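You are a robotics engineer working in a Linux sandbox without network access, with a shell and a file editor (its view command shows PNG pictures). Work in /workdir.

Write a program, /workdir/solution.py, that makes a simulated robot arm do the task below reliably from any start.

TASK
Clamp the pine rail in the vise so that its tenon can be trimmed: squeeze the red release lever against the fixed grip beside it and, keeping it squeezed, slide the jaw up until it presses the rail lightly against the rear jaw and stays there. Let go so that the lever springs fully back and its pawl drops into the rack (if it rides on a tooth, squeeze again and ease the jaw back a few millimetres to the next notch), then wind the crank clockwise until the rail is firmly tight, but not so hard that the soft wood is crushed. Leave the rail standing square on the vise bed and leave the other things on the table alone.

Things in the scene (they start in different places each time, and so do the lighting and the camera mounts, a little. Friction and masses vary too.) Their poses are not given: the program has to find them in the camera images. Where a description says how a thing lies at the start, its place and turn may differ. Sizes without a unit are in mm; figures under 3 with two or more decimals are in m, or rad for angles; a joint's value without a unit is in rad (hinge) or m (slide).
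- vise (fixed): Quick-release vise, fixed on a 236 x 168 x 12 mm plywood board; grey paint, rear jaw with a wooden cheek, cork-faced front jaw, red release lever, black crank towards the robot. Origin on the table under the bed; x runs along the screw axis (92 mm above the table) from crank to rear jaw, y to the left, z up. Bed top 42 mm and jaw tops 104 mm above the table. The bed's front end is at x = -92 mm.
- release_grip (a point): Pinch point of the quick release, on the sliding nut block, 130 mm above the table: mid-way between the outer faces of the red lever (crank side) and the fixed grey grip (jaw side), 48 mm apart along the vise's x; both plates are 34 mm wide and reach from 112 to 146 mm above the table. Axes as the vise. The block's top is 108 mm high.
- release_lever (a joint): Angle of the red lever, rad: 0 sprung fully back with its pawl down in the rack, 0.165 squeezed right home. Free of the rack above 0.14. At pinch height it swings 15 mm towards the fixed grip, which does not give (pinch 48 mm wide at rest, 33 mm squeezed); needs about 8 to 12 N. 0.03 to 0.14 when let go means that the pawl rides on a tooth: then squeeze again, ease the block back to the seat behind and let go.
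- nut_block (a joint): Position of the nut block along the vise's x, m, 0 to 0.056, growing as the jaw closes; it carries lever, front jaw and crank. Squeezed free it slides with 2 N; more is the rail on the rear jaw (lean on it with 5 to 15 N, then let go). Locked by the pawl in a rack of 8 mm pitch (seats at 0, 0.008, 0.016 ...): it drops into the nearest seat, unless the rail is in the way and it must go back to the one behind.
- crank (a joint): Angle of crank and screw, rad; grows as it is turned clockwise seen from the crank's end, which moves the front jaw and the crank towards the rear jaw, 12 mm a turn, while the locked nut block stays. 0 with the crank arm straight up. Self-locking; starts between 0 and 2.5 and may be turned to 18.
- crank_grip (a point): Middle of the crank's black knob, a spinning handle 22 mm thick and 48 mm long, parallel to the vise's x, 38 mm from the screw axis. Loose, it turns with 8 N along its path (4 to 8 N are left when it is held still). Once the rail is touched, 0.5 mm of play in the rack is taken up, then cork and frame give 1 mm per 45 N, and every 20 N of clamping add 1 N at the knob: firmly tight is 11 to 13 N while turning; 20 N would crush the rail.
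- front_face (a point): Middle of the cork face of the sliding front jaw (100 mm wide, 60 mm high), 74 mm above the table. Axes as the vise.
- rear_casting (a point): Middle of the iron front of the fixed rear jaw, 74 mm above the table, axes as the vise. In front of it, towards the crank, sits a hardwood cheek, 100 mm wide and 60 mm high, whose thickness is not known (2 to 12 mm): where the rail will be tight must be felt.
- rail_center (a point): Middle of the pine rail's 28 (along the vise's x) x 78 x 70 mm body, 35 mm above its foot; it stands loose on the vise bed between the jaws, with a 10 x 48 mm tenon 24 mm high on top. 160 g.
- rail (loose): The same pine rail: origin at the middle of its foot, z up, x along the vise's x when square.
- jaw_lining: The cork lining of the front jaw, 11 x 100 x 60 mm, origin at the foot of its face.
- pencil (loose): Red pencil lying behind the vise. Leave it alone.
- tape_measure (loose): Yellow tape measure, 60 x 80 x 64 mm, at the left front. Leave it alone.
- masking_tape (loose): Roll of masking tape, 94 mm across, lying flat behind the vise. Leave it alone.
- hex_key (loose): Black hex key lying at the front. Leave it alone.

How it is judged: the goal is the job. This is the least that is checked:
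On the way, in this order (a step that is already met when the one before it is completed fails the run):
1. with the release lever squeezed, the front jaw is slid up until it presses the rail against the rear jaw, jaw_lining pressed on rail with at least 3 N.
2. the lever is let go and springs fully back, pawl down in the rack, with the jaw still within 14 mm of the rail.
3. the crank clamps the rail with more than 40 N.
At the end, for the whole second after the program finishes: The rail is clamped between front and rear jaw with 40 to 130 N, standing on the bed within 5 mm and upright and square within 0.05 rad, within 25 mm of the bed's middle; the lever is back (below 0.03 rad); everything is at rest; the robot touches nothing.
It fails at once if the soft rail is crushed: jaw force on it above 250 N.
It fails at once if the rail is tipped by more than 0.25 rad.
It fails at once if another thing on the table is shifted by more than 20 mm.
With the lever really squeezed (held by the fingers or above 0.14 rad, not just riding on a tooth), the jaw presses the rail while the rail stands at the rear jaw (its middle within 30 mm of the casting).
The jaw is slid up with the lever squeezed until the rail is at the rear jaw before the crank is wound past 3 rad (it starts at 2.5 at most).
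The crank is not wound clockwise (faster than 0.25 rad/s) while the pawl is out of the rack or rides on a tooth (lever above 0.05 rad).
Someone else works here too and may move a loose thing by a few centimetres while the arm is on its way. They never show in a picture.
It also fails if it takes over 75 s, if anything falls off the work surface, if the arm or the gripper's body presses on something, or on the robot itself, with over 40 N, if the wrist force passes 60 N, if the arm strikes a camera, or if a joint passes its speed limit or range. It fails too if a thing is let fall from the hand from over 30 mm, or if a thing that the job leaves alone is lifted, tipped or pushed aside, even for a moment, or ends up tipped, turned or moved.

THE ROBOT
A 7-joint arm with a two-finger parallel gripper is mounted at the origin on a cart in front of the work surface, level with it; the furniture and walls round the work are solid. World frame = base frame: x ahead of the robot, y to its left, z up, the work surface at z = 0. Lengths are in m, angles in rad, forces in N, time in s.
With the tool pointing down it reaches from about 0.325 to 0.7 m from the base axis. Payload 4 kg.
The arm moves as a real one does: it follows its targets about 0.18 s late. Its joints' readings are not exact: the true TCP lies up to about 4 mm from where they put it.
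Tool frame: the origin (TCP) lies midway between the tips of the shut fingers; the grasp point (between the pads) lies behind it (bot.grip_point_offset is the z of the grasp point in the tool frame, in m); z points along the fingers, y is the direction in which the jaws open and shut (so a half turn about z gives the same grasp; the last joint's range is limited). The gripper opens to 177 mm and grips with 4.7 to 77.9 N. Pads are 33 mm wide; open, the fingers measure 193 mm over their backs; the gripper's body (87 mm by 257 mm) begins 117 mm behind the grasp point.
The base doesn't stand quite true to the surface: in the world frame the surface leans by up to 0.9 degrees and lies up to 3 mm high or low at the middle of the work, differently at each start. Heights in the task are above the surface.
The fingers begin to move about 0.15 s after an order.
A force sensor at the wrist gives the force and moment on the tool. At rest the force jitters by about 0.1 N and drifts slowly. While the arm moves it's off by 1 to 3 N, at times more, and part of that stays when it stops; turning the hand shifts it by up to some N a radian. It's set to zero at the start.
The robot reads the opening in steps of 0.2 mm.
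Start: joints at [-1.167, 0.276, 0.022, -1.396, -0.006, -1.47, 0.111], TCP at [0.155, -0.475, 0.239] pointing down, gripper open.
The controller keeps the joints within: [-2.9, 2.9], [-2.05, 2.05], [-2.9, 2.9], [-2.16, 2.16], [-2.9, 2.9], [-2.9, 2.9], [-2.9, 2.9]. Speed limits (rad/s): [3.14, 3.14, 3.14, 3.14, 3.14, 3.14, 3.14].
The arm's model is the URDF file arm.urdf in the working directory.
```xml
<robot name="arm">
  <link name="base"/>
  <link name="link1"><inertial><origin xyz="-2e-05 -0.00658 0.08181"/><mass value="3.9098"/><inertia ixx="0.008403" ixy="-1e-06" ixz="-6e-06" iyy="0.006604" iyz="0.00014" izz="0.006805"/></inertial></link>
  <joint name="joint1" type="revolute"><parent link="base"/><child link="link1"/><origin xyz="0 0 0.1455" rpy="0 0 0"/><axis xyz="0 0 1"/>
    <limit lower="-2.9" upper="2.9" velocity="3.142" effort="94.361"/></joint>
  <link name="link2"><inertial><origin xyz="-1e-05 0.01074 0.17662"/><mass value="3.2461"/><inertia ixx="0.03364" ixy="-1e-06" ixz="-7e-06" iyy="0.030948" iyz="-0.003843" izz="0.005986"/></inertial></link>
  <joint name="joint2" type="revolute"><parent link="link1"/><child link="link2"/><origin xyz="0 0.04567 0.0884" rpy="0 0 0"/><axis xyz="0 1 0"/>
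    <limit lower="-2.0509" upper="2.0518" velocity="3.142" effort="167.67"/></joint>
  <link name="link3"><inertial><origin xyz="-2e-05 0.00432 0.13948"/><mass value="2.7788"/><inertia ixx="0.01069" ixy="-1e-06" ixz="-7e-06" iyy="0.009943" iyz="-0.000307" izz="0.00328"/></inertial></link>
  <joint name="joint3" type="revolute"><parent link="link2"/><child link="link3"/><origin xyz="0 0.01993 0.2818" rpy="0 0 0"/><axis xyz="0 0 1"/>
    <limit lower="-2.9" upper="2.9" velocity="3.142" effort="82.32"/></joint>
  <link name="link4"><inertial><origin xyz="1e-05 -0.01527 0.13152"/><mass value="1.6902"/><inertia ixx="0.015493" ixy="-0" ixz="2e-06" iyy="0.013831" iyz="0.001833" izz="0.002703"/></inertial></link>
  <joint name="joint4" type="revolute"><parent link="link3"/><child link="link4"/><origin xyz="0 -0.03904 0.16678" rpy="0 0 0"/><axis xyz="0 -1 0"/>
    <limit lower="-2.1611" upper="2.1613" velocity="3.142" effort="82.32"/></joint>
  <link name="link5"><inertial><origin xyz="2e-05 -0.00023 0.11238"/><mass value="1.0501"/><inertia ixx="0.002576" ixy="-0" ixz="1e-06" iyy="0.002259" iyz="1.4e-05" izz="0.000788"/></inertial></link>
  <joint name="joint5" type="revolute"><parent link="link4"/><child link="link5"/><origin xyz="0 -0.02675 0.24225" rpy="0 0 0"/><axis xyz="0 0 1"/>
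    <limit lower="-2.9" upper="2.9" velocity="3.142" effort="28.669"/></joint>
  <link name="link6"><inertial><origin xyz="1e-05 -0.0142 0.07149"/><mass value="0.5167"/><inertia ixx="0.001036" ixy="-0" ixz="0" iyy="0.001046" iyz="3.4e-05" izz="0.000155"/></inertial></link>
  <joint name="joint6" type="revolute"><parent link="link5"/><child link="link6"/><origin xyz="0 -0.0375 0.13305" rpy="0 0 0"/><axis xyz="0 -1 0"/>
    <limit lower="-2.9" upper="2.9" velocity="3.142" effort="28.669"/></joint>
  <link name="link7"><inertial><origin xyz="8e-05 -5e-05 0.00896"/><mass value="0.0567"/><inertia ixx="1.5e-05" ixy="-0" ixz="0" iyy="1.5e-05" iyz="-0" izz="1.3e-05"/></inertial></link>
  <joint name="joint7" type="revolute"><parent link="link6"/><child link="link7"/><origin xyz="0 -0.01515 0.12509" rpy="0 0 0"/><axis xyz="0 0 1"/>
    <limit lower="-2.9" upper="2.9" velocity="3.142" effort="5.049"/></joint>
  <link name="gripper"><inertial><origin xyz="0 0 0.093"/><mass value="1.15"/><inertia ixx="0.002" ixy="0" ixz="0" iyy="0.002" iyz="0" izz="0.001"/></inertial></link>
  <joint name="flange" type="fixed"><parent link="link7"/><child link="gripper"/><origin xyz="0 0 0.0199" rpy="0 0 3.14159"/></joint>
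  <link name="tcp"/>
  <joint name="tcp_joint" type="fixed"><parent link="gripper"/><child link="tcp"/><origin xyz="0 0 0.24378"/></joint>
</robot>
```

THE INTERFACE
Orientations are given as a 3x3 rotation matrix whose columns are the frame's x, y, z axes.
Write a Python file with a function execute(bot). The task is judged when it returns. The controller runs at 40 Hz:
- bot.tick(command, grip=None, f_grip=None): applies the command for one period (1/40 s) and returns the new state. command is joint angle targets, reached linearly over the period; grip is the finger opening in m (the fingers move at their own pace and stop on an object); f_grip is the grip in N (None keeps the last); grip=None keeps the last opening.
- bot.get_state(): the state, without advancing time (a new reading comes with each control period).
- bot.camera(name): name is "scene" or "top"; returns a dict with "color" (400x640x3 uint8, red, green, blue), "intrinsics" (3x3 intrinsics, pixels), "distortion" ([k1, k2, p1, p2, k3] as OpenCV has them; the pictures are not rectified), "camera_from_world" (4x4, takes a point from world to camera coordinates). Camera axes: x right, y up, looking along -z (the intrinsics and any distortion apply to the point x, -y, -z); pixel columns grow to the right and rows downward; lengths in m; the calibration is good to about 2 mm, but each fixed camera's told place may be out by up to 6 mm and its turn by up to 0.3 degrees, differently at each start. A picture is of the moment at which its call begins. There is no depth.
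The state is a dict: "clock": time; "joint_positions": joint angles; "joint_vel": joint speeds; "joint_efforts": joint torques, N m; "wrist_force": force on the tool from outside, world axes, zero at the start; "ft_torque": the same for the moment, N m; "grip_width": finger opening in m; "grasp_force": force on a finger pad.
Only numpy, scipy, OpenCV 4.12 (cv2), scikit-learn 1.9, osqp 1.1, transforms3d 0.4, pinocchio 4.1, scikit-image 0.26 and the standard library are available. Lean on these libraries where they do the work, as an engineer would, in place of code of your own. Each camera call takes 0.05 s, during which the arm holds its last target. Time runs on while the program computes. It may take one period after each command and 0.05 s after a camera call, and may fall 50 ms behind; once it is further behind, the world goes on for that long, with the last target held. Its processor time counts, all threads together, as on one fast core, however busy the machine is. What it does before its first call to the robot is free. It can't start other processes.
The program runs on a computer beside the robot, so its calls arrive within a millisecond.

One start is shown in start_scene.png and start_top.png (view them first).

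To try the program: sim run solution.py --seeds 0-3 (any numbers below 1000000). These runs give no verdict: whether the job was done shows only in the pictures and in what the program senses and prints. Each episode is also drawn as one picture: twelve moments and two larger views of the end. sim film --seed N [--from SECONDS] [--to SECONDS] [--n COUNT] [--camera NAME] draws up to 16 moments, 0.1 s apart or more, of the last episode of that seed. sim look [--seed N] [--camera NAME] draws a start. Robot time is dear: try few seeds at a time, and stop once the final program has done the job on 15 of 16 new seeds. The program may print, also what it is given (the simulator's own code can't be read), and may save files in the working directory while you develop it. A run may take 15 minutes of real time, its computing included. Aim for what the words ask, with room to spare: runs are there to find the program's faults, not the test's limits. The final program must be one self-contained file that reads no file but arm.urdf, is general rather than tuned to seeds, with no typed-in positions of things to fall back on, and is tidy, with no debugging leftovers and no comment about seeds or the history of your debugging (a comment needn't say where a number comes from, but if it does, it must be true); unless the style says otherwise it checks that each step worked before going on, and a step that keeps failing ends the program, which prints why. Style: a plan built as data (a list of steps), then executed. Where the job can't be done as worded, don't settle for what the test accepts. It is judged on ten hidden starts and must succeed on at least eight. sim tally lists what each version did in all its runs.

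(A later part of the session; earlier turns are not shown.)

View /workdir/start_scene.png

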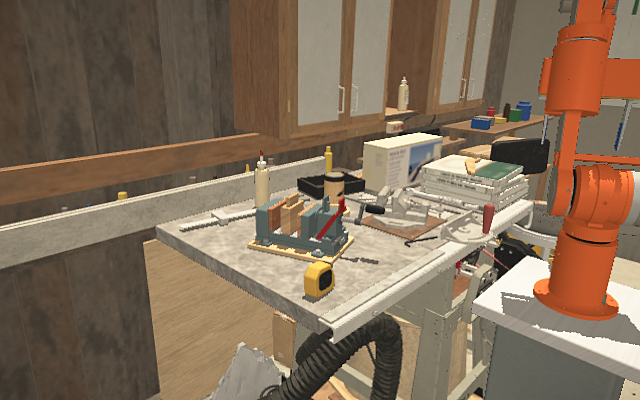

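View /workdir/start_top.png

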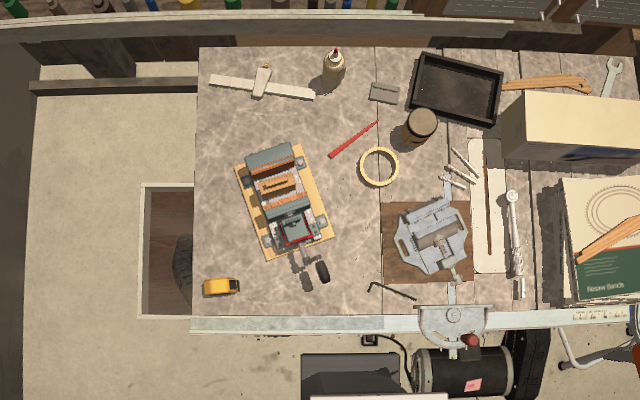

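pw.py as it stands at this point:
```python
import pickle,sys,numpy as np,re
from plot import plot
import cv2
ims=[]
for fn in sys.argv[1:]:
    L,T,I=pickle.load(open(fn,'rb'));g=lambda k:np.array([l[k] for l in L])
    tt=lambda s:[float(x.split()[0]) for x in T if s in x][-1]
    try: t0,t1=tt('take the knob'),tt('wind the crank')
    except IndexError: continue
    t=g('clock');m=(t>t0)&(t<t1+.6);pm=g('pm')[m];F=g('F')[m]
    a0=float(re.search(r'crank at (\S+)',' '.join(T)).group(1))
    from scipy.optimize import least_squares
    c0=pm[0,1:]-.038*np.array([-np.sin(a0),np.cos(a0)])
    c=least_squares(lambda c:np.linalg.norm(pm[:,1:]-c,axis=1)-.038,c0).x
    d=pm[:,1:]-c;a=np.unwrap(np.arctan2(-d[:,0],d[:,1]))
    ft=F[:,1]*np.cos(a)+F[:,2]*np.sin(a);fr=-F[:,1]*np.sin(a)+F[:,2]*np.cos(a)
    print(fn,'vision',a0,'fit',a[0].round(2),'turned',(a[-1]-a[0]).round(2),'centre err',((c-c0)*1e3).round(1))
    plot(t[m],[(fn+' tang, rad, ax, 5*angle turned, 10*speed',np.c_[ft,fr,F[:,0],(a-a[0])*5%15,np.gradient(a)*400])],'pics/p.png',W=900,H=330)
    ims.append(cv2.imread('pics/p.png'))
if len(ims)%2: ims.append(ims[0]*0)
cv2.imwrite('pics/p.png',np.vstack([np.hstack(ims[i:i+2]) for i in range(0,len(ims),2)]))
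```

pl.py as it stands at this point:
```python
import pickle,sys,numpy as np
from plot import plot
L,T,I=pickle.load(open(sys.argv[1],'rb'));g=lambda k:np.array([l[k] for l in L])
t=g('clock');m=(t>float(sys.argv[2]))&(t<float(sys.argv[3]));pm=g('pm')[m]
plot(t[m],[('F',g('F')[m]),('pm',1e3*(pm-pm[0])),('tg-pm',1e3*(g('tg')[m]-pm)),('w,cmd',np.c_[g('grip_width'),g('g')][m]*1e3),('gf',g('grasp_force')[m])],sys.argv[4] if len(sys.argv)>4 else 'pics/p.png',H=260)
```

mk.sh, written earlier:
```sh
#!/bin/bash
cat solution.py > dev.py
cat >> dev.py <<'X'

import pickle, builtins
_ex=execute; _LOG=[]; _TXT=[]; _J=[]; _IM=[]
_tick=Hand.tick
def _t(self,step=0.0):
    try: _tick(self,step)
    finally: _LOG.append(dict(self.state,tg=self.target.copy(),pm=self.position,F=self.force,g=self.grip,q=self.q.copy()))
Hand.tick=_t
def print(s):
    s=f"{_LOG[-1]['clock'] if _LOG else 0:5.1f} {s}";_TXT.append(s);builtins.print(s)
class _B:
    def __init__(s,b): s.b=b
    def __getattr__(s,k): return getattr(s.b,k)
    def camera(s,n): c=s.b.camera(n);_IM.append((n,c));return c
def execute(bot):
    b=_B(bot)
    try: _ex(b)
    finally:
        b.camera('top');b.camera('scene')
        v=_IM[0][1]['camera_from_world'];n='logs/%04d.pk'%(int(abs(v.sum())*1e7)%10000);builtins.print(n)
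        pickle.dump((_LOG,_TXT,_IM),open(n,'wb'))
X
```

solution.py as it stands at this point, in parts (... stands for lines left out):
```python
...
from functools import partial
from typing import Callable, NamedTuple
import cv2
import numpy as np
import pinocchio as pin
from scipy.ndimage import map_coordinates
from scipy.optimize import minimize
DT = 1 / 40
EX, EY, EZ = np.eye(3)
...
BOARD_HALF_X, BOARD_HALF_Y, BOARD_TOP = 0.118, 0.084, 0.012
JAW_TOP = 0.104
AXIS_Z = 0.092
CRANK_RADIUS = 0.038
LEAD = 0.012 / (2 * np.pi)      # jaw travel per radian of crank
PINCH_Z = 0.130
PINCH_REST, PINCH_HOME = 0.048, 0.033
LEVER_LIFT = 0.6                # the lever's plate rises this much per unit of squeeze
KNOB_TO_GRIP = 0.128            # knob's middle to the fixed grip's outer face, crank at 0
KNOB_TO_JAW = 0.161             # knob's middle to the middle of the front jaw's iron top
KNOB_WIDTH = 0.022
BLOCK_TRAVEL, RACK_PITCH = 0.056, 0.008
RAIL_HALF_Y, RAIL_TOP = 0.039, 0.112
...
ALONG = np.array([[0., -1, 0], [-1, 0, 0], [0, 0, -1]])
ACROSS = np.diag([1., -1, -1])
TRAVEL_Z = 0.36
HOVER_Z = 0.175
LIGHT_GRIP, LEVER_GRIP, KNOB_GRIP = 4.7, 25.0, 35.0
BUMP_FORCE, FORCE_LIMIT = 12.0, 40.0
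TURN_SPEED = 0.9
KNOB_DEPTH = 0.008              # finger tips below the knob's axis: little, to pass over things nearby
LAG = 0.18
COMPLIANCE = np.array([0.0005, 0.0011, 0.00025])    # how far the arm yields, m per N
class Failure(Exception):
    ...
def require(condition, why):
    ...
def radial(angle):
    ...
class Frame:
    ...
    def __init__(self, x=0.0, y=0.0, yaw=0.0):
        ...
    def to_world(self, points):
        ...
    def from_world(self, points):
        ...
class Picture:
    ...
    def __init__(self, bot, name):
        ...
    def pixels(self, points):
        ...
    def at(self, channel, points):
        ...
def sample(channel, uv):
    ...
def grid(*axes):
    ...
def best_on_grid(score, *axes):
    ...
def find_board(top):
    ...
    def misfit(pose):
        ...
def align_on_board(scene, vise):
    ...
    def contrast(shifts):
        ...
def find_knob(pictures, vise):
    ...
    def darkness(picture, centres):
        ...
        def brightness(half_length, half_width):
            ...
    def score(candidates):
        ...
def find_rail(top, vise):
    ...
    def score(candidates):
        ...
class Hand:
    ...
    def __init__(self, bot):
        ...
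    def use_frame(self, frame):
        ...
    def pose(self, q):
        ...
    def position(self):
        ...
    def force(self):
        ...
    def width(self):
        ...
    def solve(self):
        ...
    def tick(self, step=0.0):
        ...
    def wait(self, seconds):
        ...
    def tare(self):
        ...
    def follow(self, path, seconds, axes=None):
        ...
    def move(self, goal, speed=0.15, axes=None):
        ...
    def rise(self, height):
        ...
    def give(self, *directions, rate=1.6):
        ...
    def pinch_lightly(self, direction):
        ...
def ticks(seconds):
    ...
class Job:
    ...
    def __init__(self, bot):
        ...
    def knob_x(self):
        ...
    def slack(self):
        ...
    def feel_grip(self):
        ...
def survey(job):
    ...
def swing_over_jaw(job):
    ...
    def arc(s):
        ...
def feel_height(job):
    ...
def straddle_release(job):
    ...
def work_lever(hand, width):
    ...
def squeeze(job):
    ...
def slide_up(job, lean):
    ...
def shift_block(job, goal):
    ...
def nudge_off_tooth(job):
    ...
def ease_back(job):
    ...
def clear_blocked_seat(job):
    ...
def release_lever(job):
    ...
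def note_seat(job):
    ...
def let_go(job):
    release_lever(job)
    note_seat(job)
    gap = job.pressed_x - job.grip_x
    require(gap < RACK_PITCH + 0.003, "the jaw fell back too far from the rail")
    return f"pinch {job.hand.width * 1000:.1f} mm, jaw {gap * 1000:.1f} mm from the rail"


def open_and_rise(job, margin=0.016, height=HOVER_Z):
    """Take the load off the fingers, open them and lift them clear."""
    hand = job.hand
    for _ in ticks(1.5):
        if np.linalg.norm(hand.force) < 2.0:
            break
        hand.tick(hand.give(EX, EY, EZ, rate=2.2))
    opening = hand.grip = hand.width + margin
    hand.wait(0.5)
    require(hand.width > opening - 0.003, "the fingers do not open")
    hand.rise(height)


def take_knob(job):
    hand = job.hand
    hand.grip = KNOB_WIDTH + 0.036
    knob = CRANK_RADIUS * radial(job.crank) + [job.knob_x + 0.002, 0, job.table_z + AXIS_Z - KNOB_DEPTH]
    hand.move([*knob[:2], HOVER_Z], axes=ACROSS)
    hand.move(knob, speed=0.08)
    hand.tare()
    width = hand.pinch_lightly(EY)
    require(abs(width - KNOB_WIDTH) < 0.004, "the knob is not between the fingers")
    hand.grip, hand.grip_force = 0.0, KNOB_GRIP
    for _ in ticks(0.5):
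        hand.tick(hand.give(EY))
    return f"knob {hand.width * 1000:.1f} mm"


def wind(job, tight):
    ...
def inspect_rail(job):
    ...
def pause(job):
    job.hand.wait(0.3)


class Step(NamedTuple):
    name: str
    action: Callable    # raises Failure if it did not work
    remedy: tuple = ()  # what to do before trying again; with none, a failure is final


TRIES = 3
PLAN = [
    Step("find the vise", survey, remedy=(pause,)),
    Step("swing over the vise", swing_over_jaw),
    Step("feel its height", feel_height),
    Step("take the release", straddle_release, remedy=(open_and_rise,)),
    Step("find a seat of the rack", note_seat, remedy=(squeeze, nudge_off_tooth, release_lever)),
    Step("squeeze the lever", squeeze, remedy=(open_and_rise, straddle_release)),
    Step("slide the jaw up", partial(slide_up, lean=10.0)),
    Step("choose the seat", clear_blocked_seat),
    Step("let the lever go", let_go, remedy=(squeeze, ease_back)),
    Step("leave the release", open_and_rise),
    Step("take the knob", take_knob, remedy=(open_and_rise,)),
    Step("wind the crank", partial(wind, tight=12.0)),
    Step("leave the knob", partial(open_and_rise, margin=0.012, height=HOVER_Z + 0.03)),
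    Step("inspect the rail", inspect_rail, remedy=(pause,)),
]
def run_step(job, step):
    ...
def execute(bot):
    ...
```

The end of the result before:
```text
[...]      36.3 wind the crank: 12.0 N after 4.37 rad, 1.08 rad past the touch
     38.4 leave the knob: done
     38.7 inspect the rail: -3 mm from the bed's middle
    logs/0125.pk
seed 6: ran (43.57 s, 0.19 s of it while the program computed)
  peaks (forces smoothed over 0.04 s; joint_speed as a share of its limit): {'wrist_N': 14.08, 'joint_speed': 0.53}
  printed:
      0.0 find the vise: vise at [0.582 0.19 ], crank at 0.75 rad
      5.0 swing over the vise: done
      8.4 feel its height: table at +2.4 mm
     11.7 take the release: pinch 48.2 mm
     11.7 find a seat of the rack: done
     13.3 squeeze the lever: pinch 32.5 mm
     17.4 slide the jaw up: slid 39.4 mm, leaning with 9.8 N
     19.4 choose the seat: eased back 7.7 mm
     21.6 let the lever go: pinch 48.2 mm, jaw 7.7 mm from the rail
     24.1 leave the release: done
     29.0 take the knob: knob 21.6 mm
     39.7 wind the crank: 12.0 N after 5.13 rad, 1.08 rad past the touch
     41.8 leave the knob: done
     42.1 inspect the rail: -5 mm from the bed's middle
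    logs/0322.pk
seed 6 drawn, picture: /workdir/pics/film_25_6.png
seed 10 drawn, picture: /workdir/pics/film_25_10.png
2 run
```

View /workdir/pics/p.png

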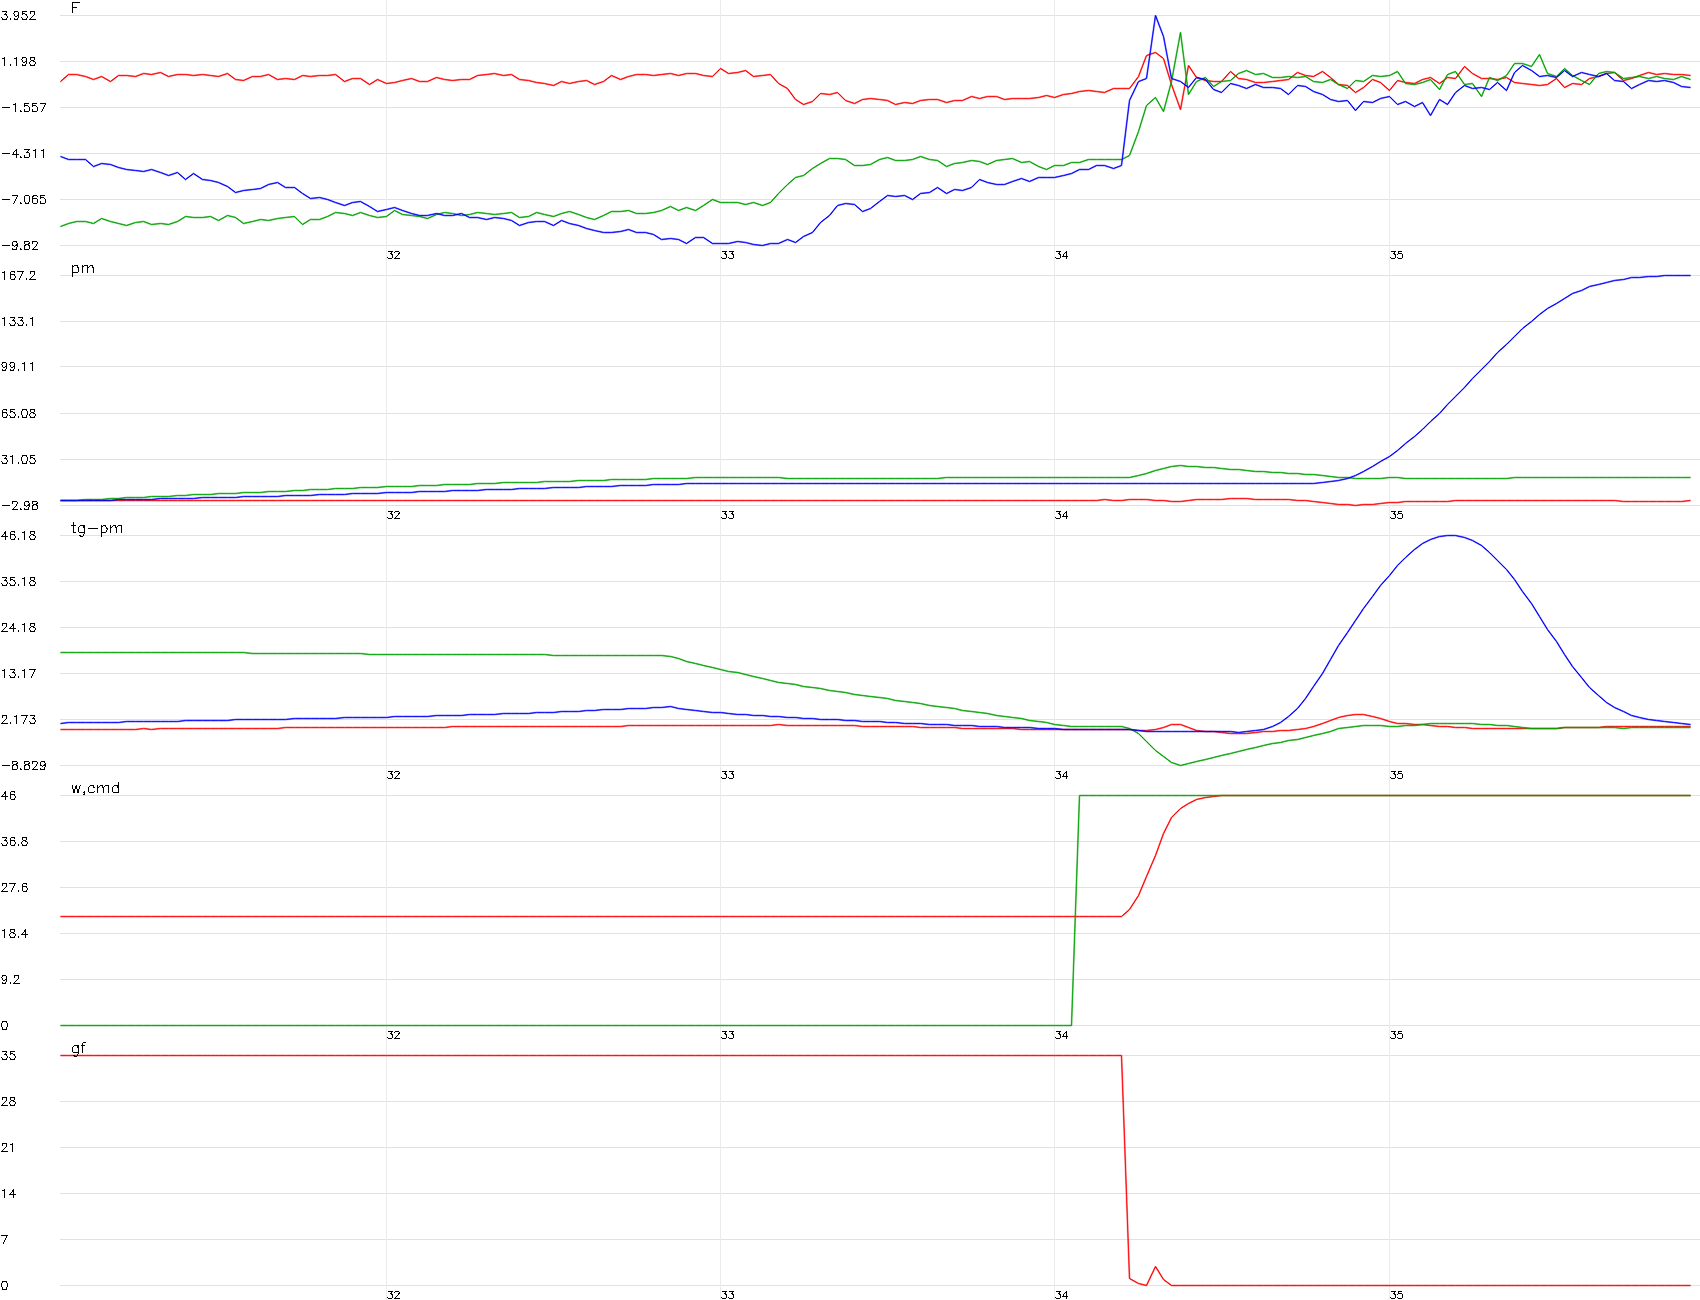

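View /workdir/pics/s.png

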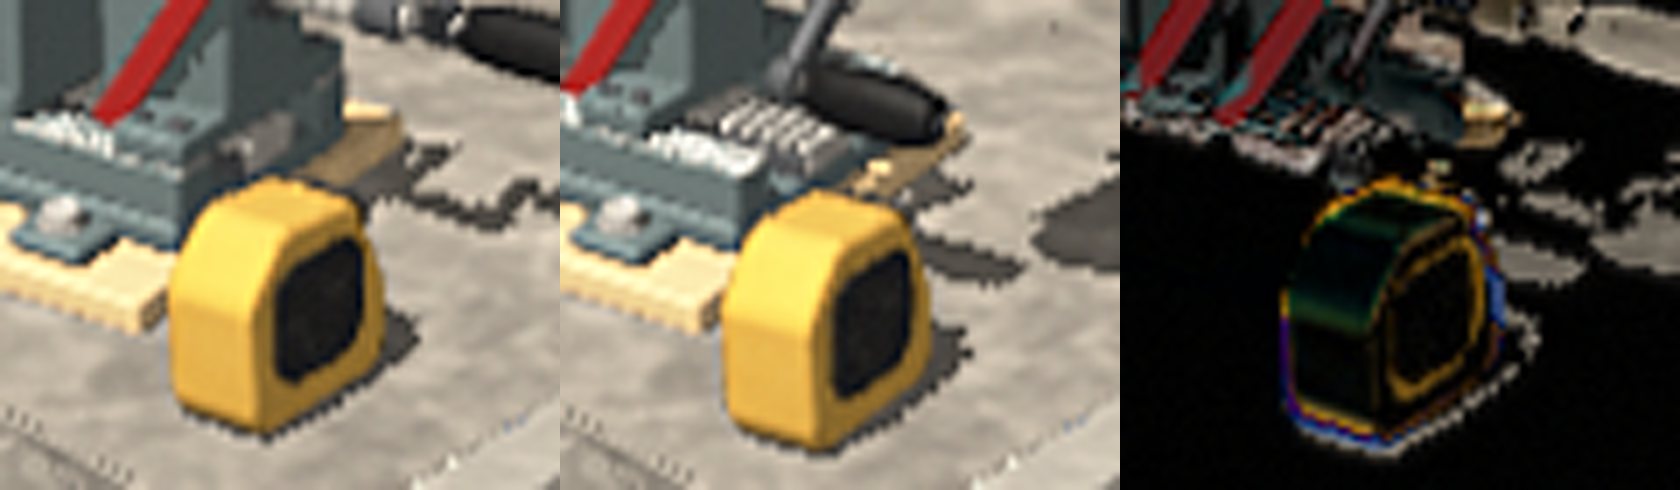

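```bash
cd /workdir; python - <<'E'
s=open('solution.py').read()
a=s.index("def open_and_rise");b=s.index("def take_knob")
s=s[:a]+'''def open_and_rise(job, margin=0.016, height=HOVER_Z):
    """Take the load off the fingers so that the arm does not spring, open them gently and lift them clear."""
    hand = job.hand
    for _ in ticks(3.5):
        if np.linalg.norm(hand.force) < 1.5:
            break
        hand.tick(hand.give(EX, EY, EZ, rate=2.2))
    opening = hand.width + margin
    hand.grip = hand.width
    for _ in ticks(margin / 0.02 + 0.3):
        hand.grip = min(hand.grip + 0.02 * DT, opening)
        hand.tick(hand.give(EX, EY, EZ))
    require(hand.width > opening - 0.003, "the fingers do not open")
    hand.rise(height)


'''+s[b:]
s=s.replace("margin=0.012","margin=0.01")
open('solution.py','w').write(s)
E
./mk.sh; cp dev.py dev_long.py; cat >> dev_long.py <<'E'
def _far(job):
    shift_block(job, job.pressed_x-job.slack-RACK_PITCH); return 'forced a notch further back'
PLAN[:]=[Step(s.name,_far) if s.name=='choose the seat' else s for s in PLAN]
E
cat > td.py <<'E'
import pickle,cv2,numpy as np,sys,solution as S
class B:
    def __init__(s,c): s.c=c
    def camera(s,n): return s.c
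for f in sys.argv[1:]:
    L,T,I=pickle.load(open(f,'rb'));s=[c['color'].astype(float)+4 for n,c in I if n=='scene'];m=[]
    for x in(s[0],s[-1]):
        y=(np.log(x[...,1]/x[...,2])>.7)&(x[...,0]>90);y[:235]=0;y[:,:270]=0;y[:,370:]=0;y[320:]=0
        n,l,st,c=cv2.connectedComponentsWithStats(y.astype(np.uint8));k=1+st[1:,4].argmax();m.append(np.r_[c[k],st[k,4]])
    print(f,'tape shift px',(m[1]-m[0]).round(2))
E
python td.py old/5149.pk old/1254.pk; python pw.py logs/*.pk;  cp pics/p.png pics/p0.png; mv logs/* old2
sim run dev.py --seeds 2; mv logs/5149.pk logs/a5149.pk; sim run dev_long.py --seeds 2,7; python td.py logs/*; python pw.py logs/* old2/0125.pk old2/0322.pk; python pl.py logs/a5149.pk 30 40 pics/s.png
```

View /workdir/pics/p.png

View /workdir/pics/s.png

```text
old/5149.pk tape shift px [-1.37  2.28 -3.  ]
old/1254.pk tape shift px [ 1.00e-02  4.74e+00 -1.13e+02]
logs/0125.pk vision 1.03 fit 1.02 turned 4.43 centre err [ 0.2 -0.5]
logs/0322.pk vision 0.75 fit 0.76 turned 5.16 centre err [0.6 0. ]
seed 2: ran (39.45 s, 0.2 s of it while the program computed)
  peaks (forces smoothed over 0.04 s; joint_speed as a share of its limit): {'wrist_N': 14.66, 'joint_speed': 0.5}
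  printed:
      0.0 find the vise: vise at [0.59 0.31], crank at 2.07 rad
      5.0 swing over the vise: done
      8.8 feel its height: table at -0.1 mm
     12.3 take the release: pinch 48.2 mm
     12.3 find a seat of the rack: done
     13.9 squeeze the lever: pinch 32.1 mm
     18.4 slide the jaw up: slid 42.4 mm, leaning with 9.5 N
     18.4 choose the seat: the nearest seat is free
     20.7 let the lever go: pinch 48.0 mm, jaw 2.5 mm from the rail
     22.3 leave the release: done
     27.6 take the knob: knob 21.6 mm
     32.8 wind the crank: 12.0 N after 1.96 rad, 0.63 rad past the touch
     37.7 leave the knob: done
     38.0 inspect the rail: -2 mm from the bed's middle
    logs/5149.pk
seed 2 drawn, picture: /workdir/pics/film_26_2.png
1 run
seed 2: ran (50.7 s, 0.2 s of it while the program computed)
  peaks (forces smoothed over 0.04 s; joint_speed as a share of its limit): {'wrist_N': 14.66, 'joint_speed': 0.5}
  printed:
      0.0 find the vise: vise at [0.59 0.31], crank at 2.07 rad
      5.0 swing over the vise: done
      8.8 feel its height: table at -0.1 mm
     12.3 take the release: pinch 48.2 mm
     12.3 find a seat of the rack: done
     13.9 squeeze the lever: pinch 32.1 mm
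     18.4 slide the jaw up: slid 42.4 mm, leaning with 9.5 N
     20.8 choose the seat: forced a notch further back
     23.1 let the lever go: pinch 48.0 mm, jaw 10.3 mm from the rail
     25.5 leave the release: done
     30.8 take the knob: knob 21.6 mm
     43.7 wind the crank: 12.0 N after 6.44 rad, 1.05 rad past the touch
     49.0 leave the knob: done
     49.2 inspect the rail: -1 mm from the bed's middle
    logs/5149.pk
seed 7: ran (50.86 s, 0.21 s of it while the program computed)
  peaks (forces smoothed over 0.04 s; joint_speed as a share of its limit): {'wrist_N': 13.02, 'joint_speed': 0.51}
  printed:
      0.0 find the vise: vise at [0.605 0.264], crank at 1.33 rad
      5.1 swing over the vise: done
      8.6 feel its height: table at +1.6 mm
     11.8 take the release: pinch 48.2 mm
     11.8 find a seat of the rack: done
     13.4 squeeze the lever: pinch 32.1 mm
     17.9 slide the jaw up: slid 41.9 mm, leaning with 9.7 N
     20.2 choose the seat: forced a notch further back
     22.5 let the lever go: pinch 48.2 mm, jaw 9.9 mm from the rail
     26.7 leave the release: done
     32.0 take the knob: knob 21.6 mm
     44.1 wind the crank: 12.0 N after 6.12 rad, 0.92 rad past the touch
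     49.1 leave the knob: done
     49.4 inspect the rail: +5 mm from the bed's middle
    logs/1254.pk
seed 2 drawn, picture: /workdir/pics/film_28_2.png
seed 7 drawn, picture: /workdir/pics/film_28_7.png
2 run
logs/1254.pk tape shift px [ 0.76 -0.95 29.  ]
logs/5149.pk tape shift px [-0.05  0.   -4.  ]
logs/a5149.pk tape shift px [ 0.03 -0.02  0.  ]
logs/1254.pk vision 1.33 fit 1.22 turned 6.17 centre err [-0.9 -4. ]
logs/5149.pk vision 2.07 fit 2.01 turned 6.48 centre err [ 1.1 -2.1]
logs/a5149.pk vision 2.07 fit 2.01 turned 2.08 centre err [ 1.1 -2.2]
old2/0125.pk vision 1.03 fit 1.02 turned 4.43 centre err [ 0.2 -0.5]
old2/0322.pk vision 0.75 fit 0.76 turned 5.16 centre err [0.6 0. ]
```

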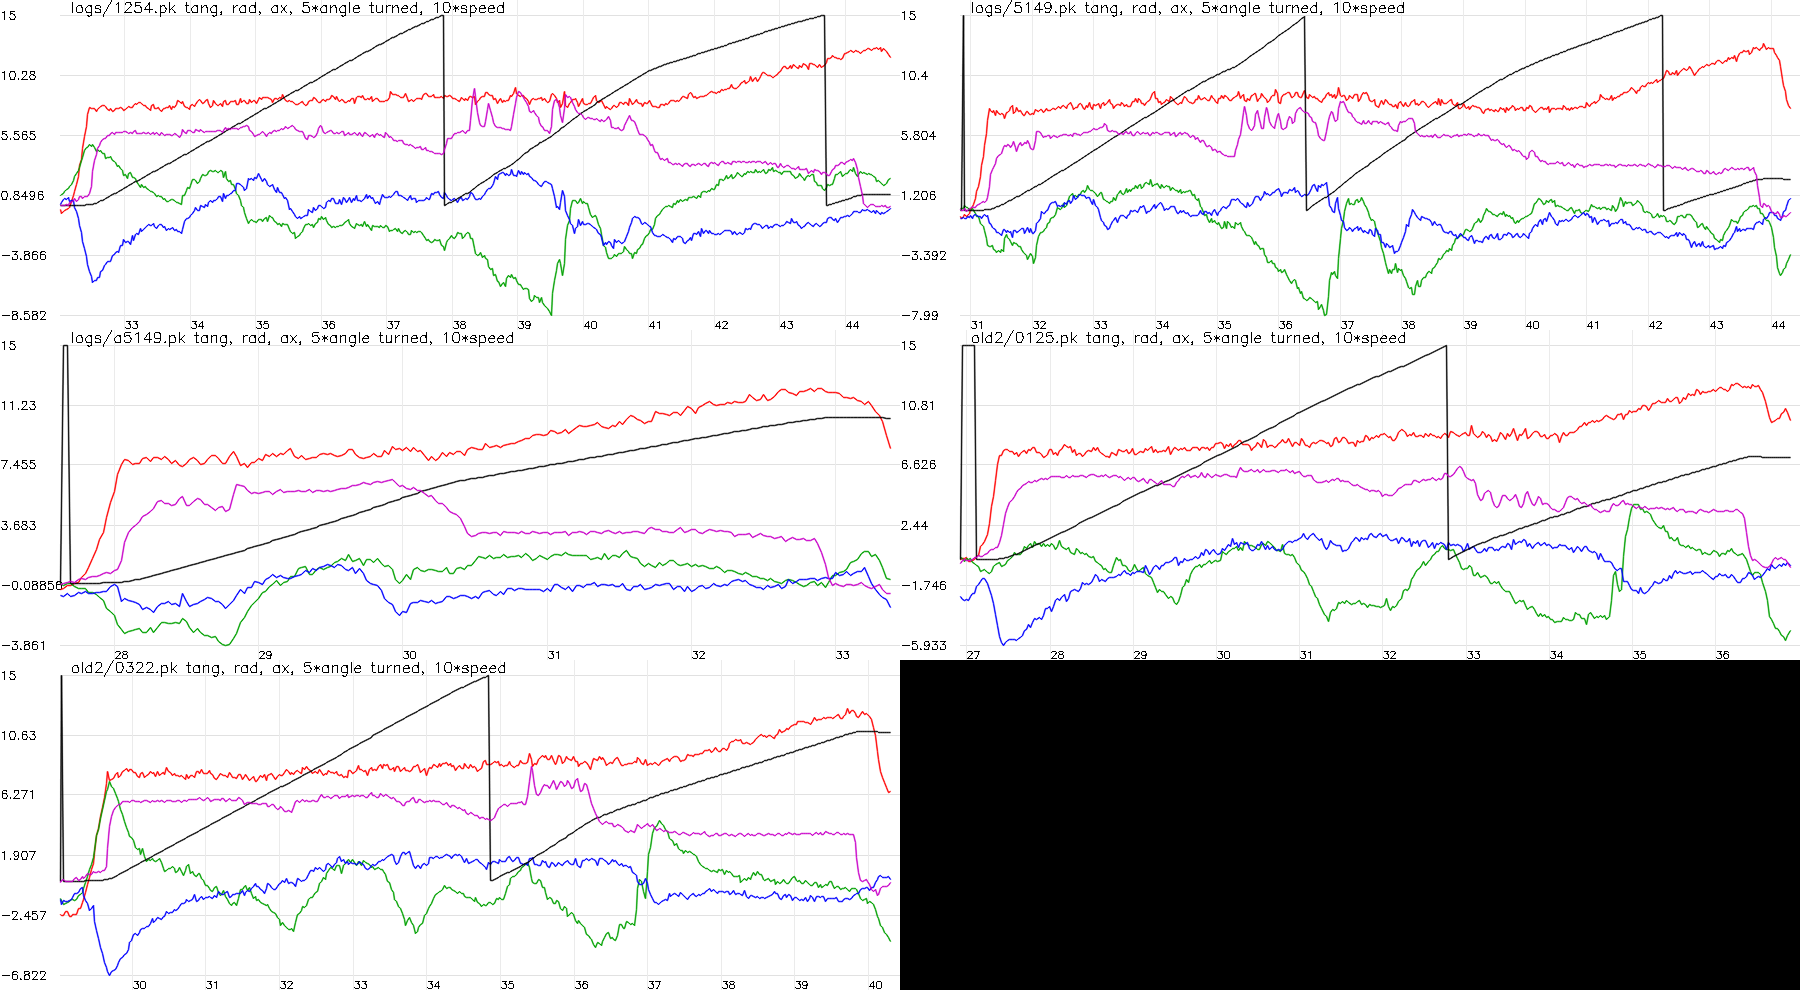

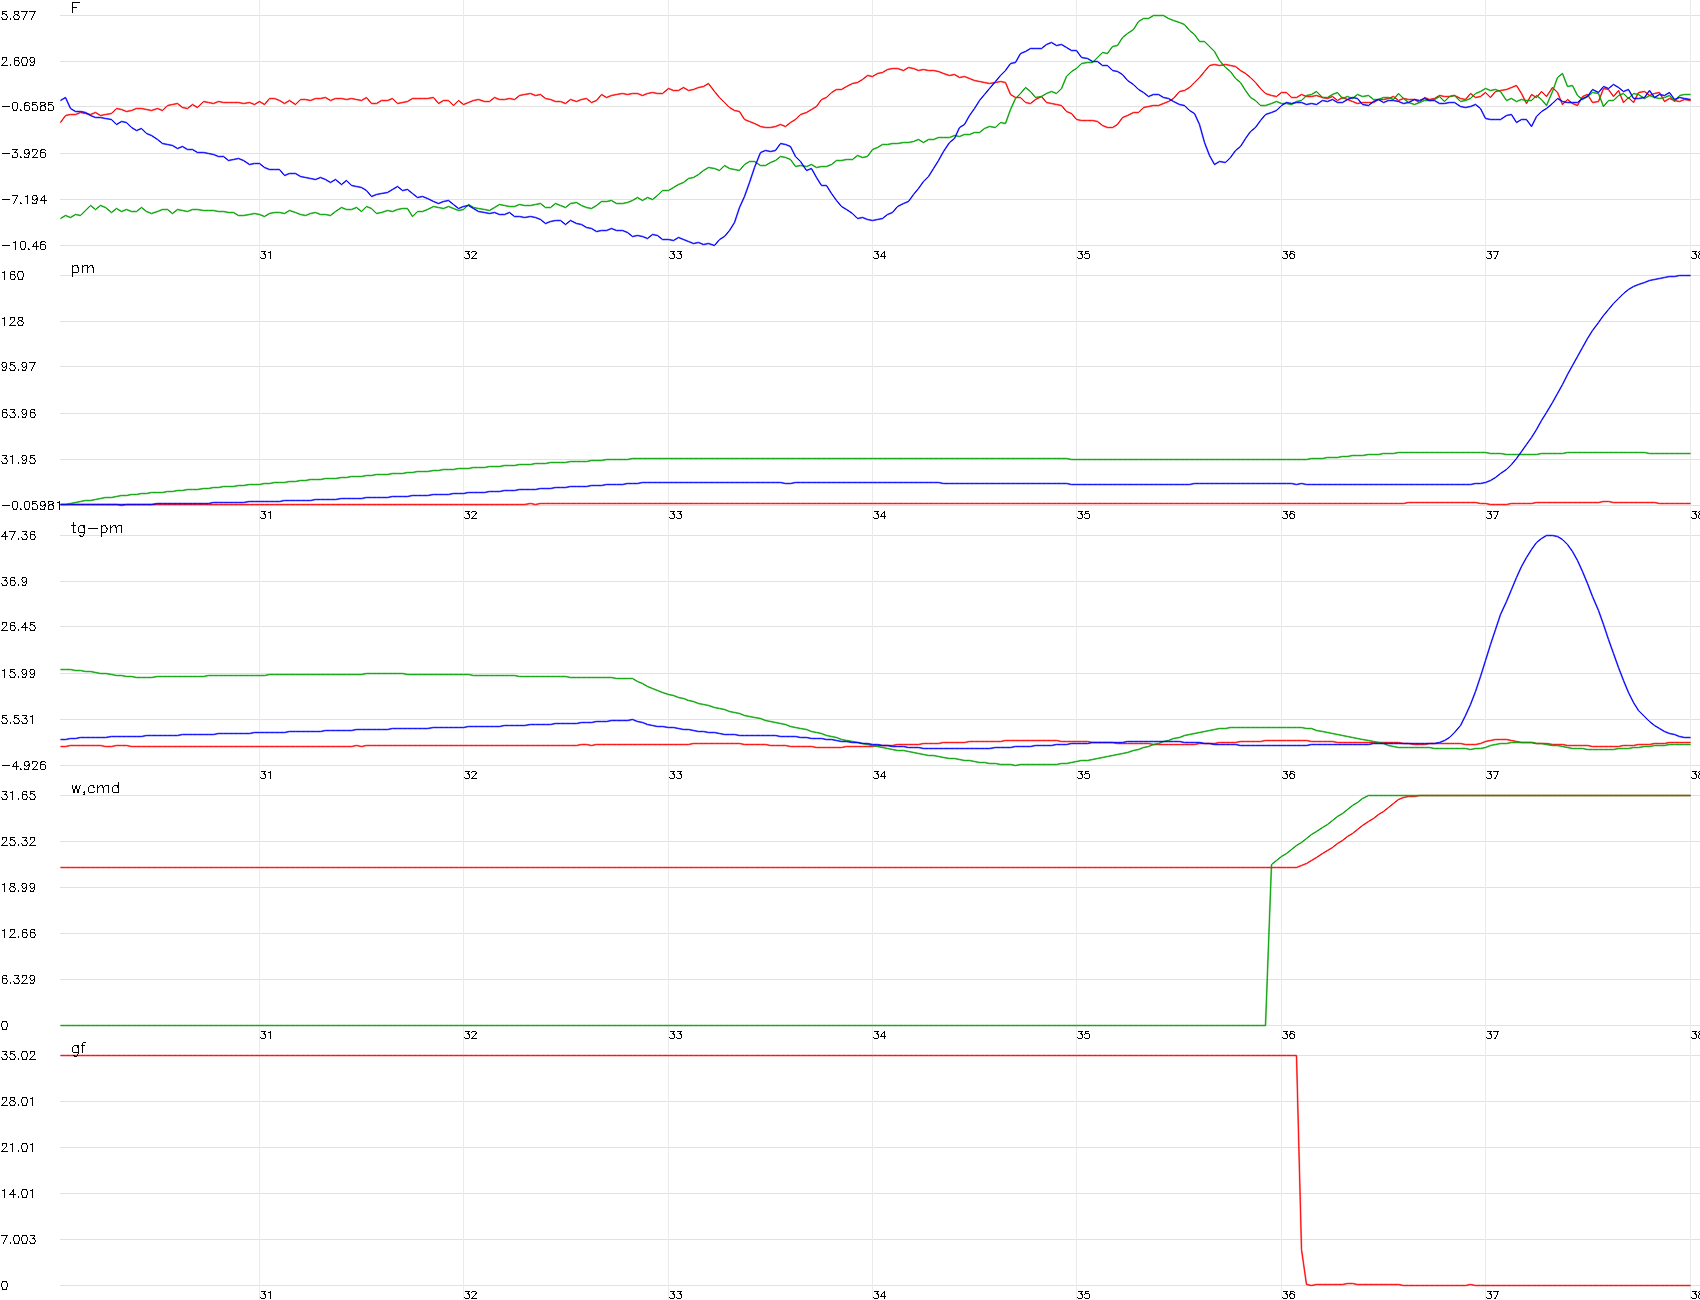

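```bash
cd /workdir; python - <<'E'
import pickle,cv2,numpy as np
o=[]
for f in('logs/1254.pk','logs/5149.pk'):
    L,T,I=pickle.load(open(f,'rb'));s=[c['color'][225:295,280:360,::-1] for n,c in I if n=='scene']
    o.append(np.hstack([cv2.resize(x,None,fx=6,fy=6,interpolation=cv2.INTER_CUBIC) for x in(s[0],s[-1],cv2.absdiff(s[0],s[-1]))]))
cv2.imwrite('pics/s.png',np.vstack(o))
E
sed -i 's/hand.tick(hand.give(EX, EY, EZ, rate=2.2))/hand.tick(hand.give(EX, EY, EZ, rate=1.2))/' solution.py; ./mk.sh
cp dev.py dev_ride.py; cat >> dev_ride.py <<'E'
def _pre(job):
    # wind the crank back 1.6 rad first, so that the rail blocks the nearest seat
    job.hand.rise(HOVER_Z); take_knob(job); h=job.hand; a=job.crank; c=h.position-CRANK_RADIUS*radial(a); a0=a
    while a>a0-1.6:
        d=h.position-c; a=np.arctan2(-d[1],d[2]); h.tick(-.015*DT*radial(a+np.pi/2)+h.give(EX,radial(a)))
    job.crank=a; open_and_rise(job,.01); h.move([job.grip_x-.024,0,HOVER_Z],axes=ALONG)
PLAN[:]=[s for s in PLAN if s.name!='choose the seat']; PLAN.insert(3,Step('pre',_pre))
E
mkdir old3; mv logs/* old3; sim run dev_ride.py --seeds 13,4
```

View /workdir/pics/s.png

```text
seed 13: ran (61.92 s, 0.19 s of it while the program computed)
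  peaks (forces smoothed over 0.04 s; joint_speed as a share of its limit): {'wrist_N': 17.06, 'joint_speed': 0.51}
  printed:
      0.0 find the vise: vise at [0.6  0.23], crank at 1.95 rad
      5.0 swing over the vise: done
      8.7 feel its height: table at +0.1 mm
     25.2 pre: done
     29.0 take the release: pinch 48.2 mm
     29.0 find a seat of the rack: done
     30.6 squeeze the lever: pinch 32.4 mm
     35.9 slide the jaw up: slid 52.7 mm, leaning with 10.0 N
     39.7 let the lever go: pinch 48.0 mm, jaw 4.4 mm from the rail
     42.0 leave the release: done
     47.0 take the knob: knob 21.6 mm
     54.8 wind the crank: 12.1 N after 3.23 rad, 0.92 rad past the touch
     60.2 leave the knob: done
     60.5 inspect the rail: +6 mm from the bed's middle
    logs/8749.pk
seed 4: ran (62.99 s, 0.19 s of it while the program computed)
  peaks (forces smoothed over 0.04 s; joint_speed as a share of its limit): {'wrist_N': 13.2, 'joint_speed': 0.53}
  printed:
      0.0 find the vise: vise at [0.582 0.212], crank at 2.09 rad
      5.0 swing over the vise: done
      8.4 feel its height: table at +2.7 mm
     24.6 pre: done
     28.8 take the release: pinch 48.0 mm
     28.8 find a seat of the rack: done
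     30.4 squeeze the lever: pinch 32.5 mm
     35.0 slide the jaw up: slid 44.2 mm, leaning with 9.8 N
     38.0 let the lever go: the pawl rides on a tooth (pinch 37.3 mm); trying again
     42.3 let the lever go: pinch 48.2 mm, jaw 4.9 mm from the rail
     43.9 leave the release: done
     48.5 take the knob: knob 21.6 mm
     56.6 wind the crank: 12.0 N after 3.39 rad, 0.80 rad past the touch
     61.2 leave the knob: done
     61.5 inspect the rail: -5 mm from the bed's middle
    logs/4525.pk
seed 4 drawn, picture: /workdir/pics/film_30_4.png
seed 13 drawn, picture: /workdir/pics/film_30_13.png
2 run
```

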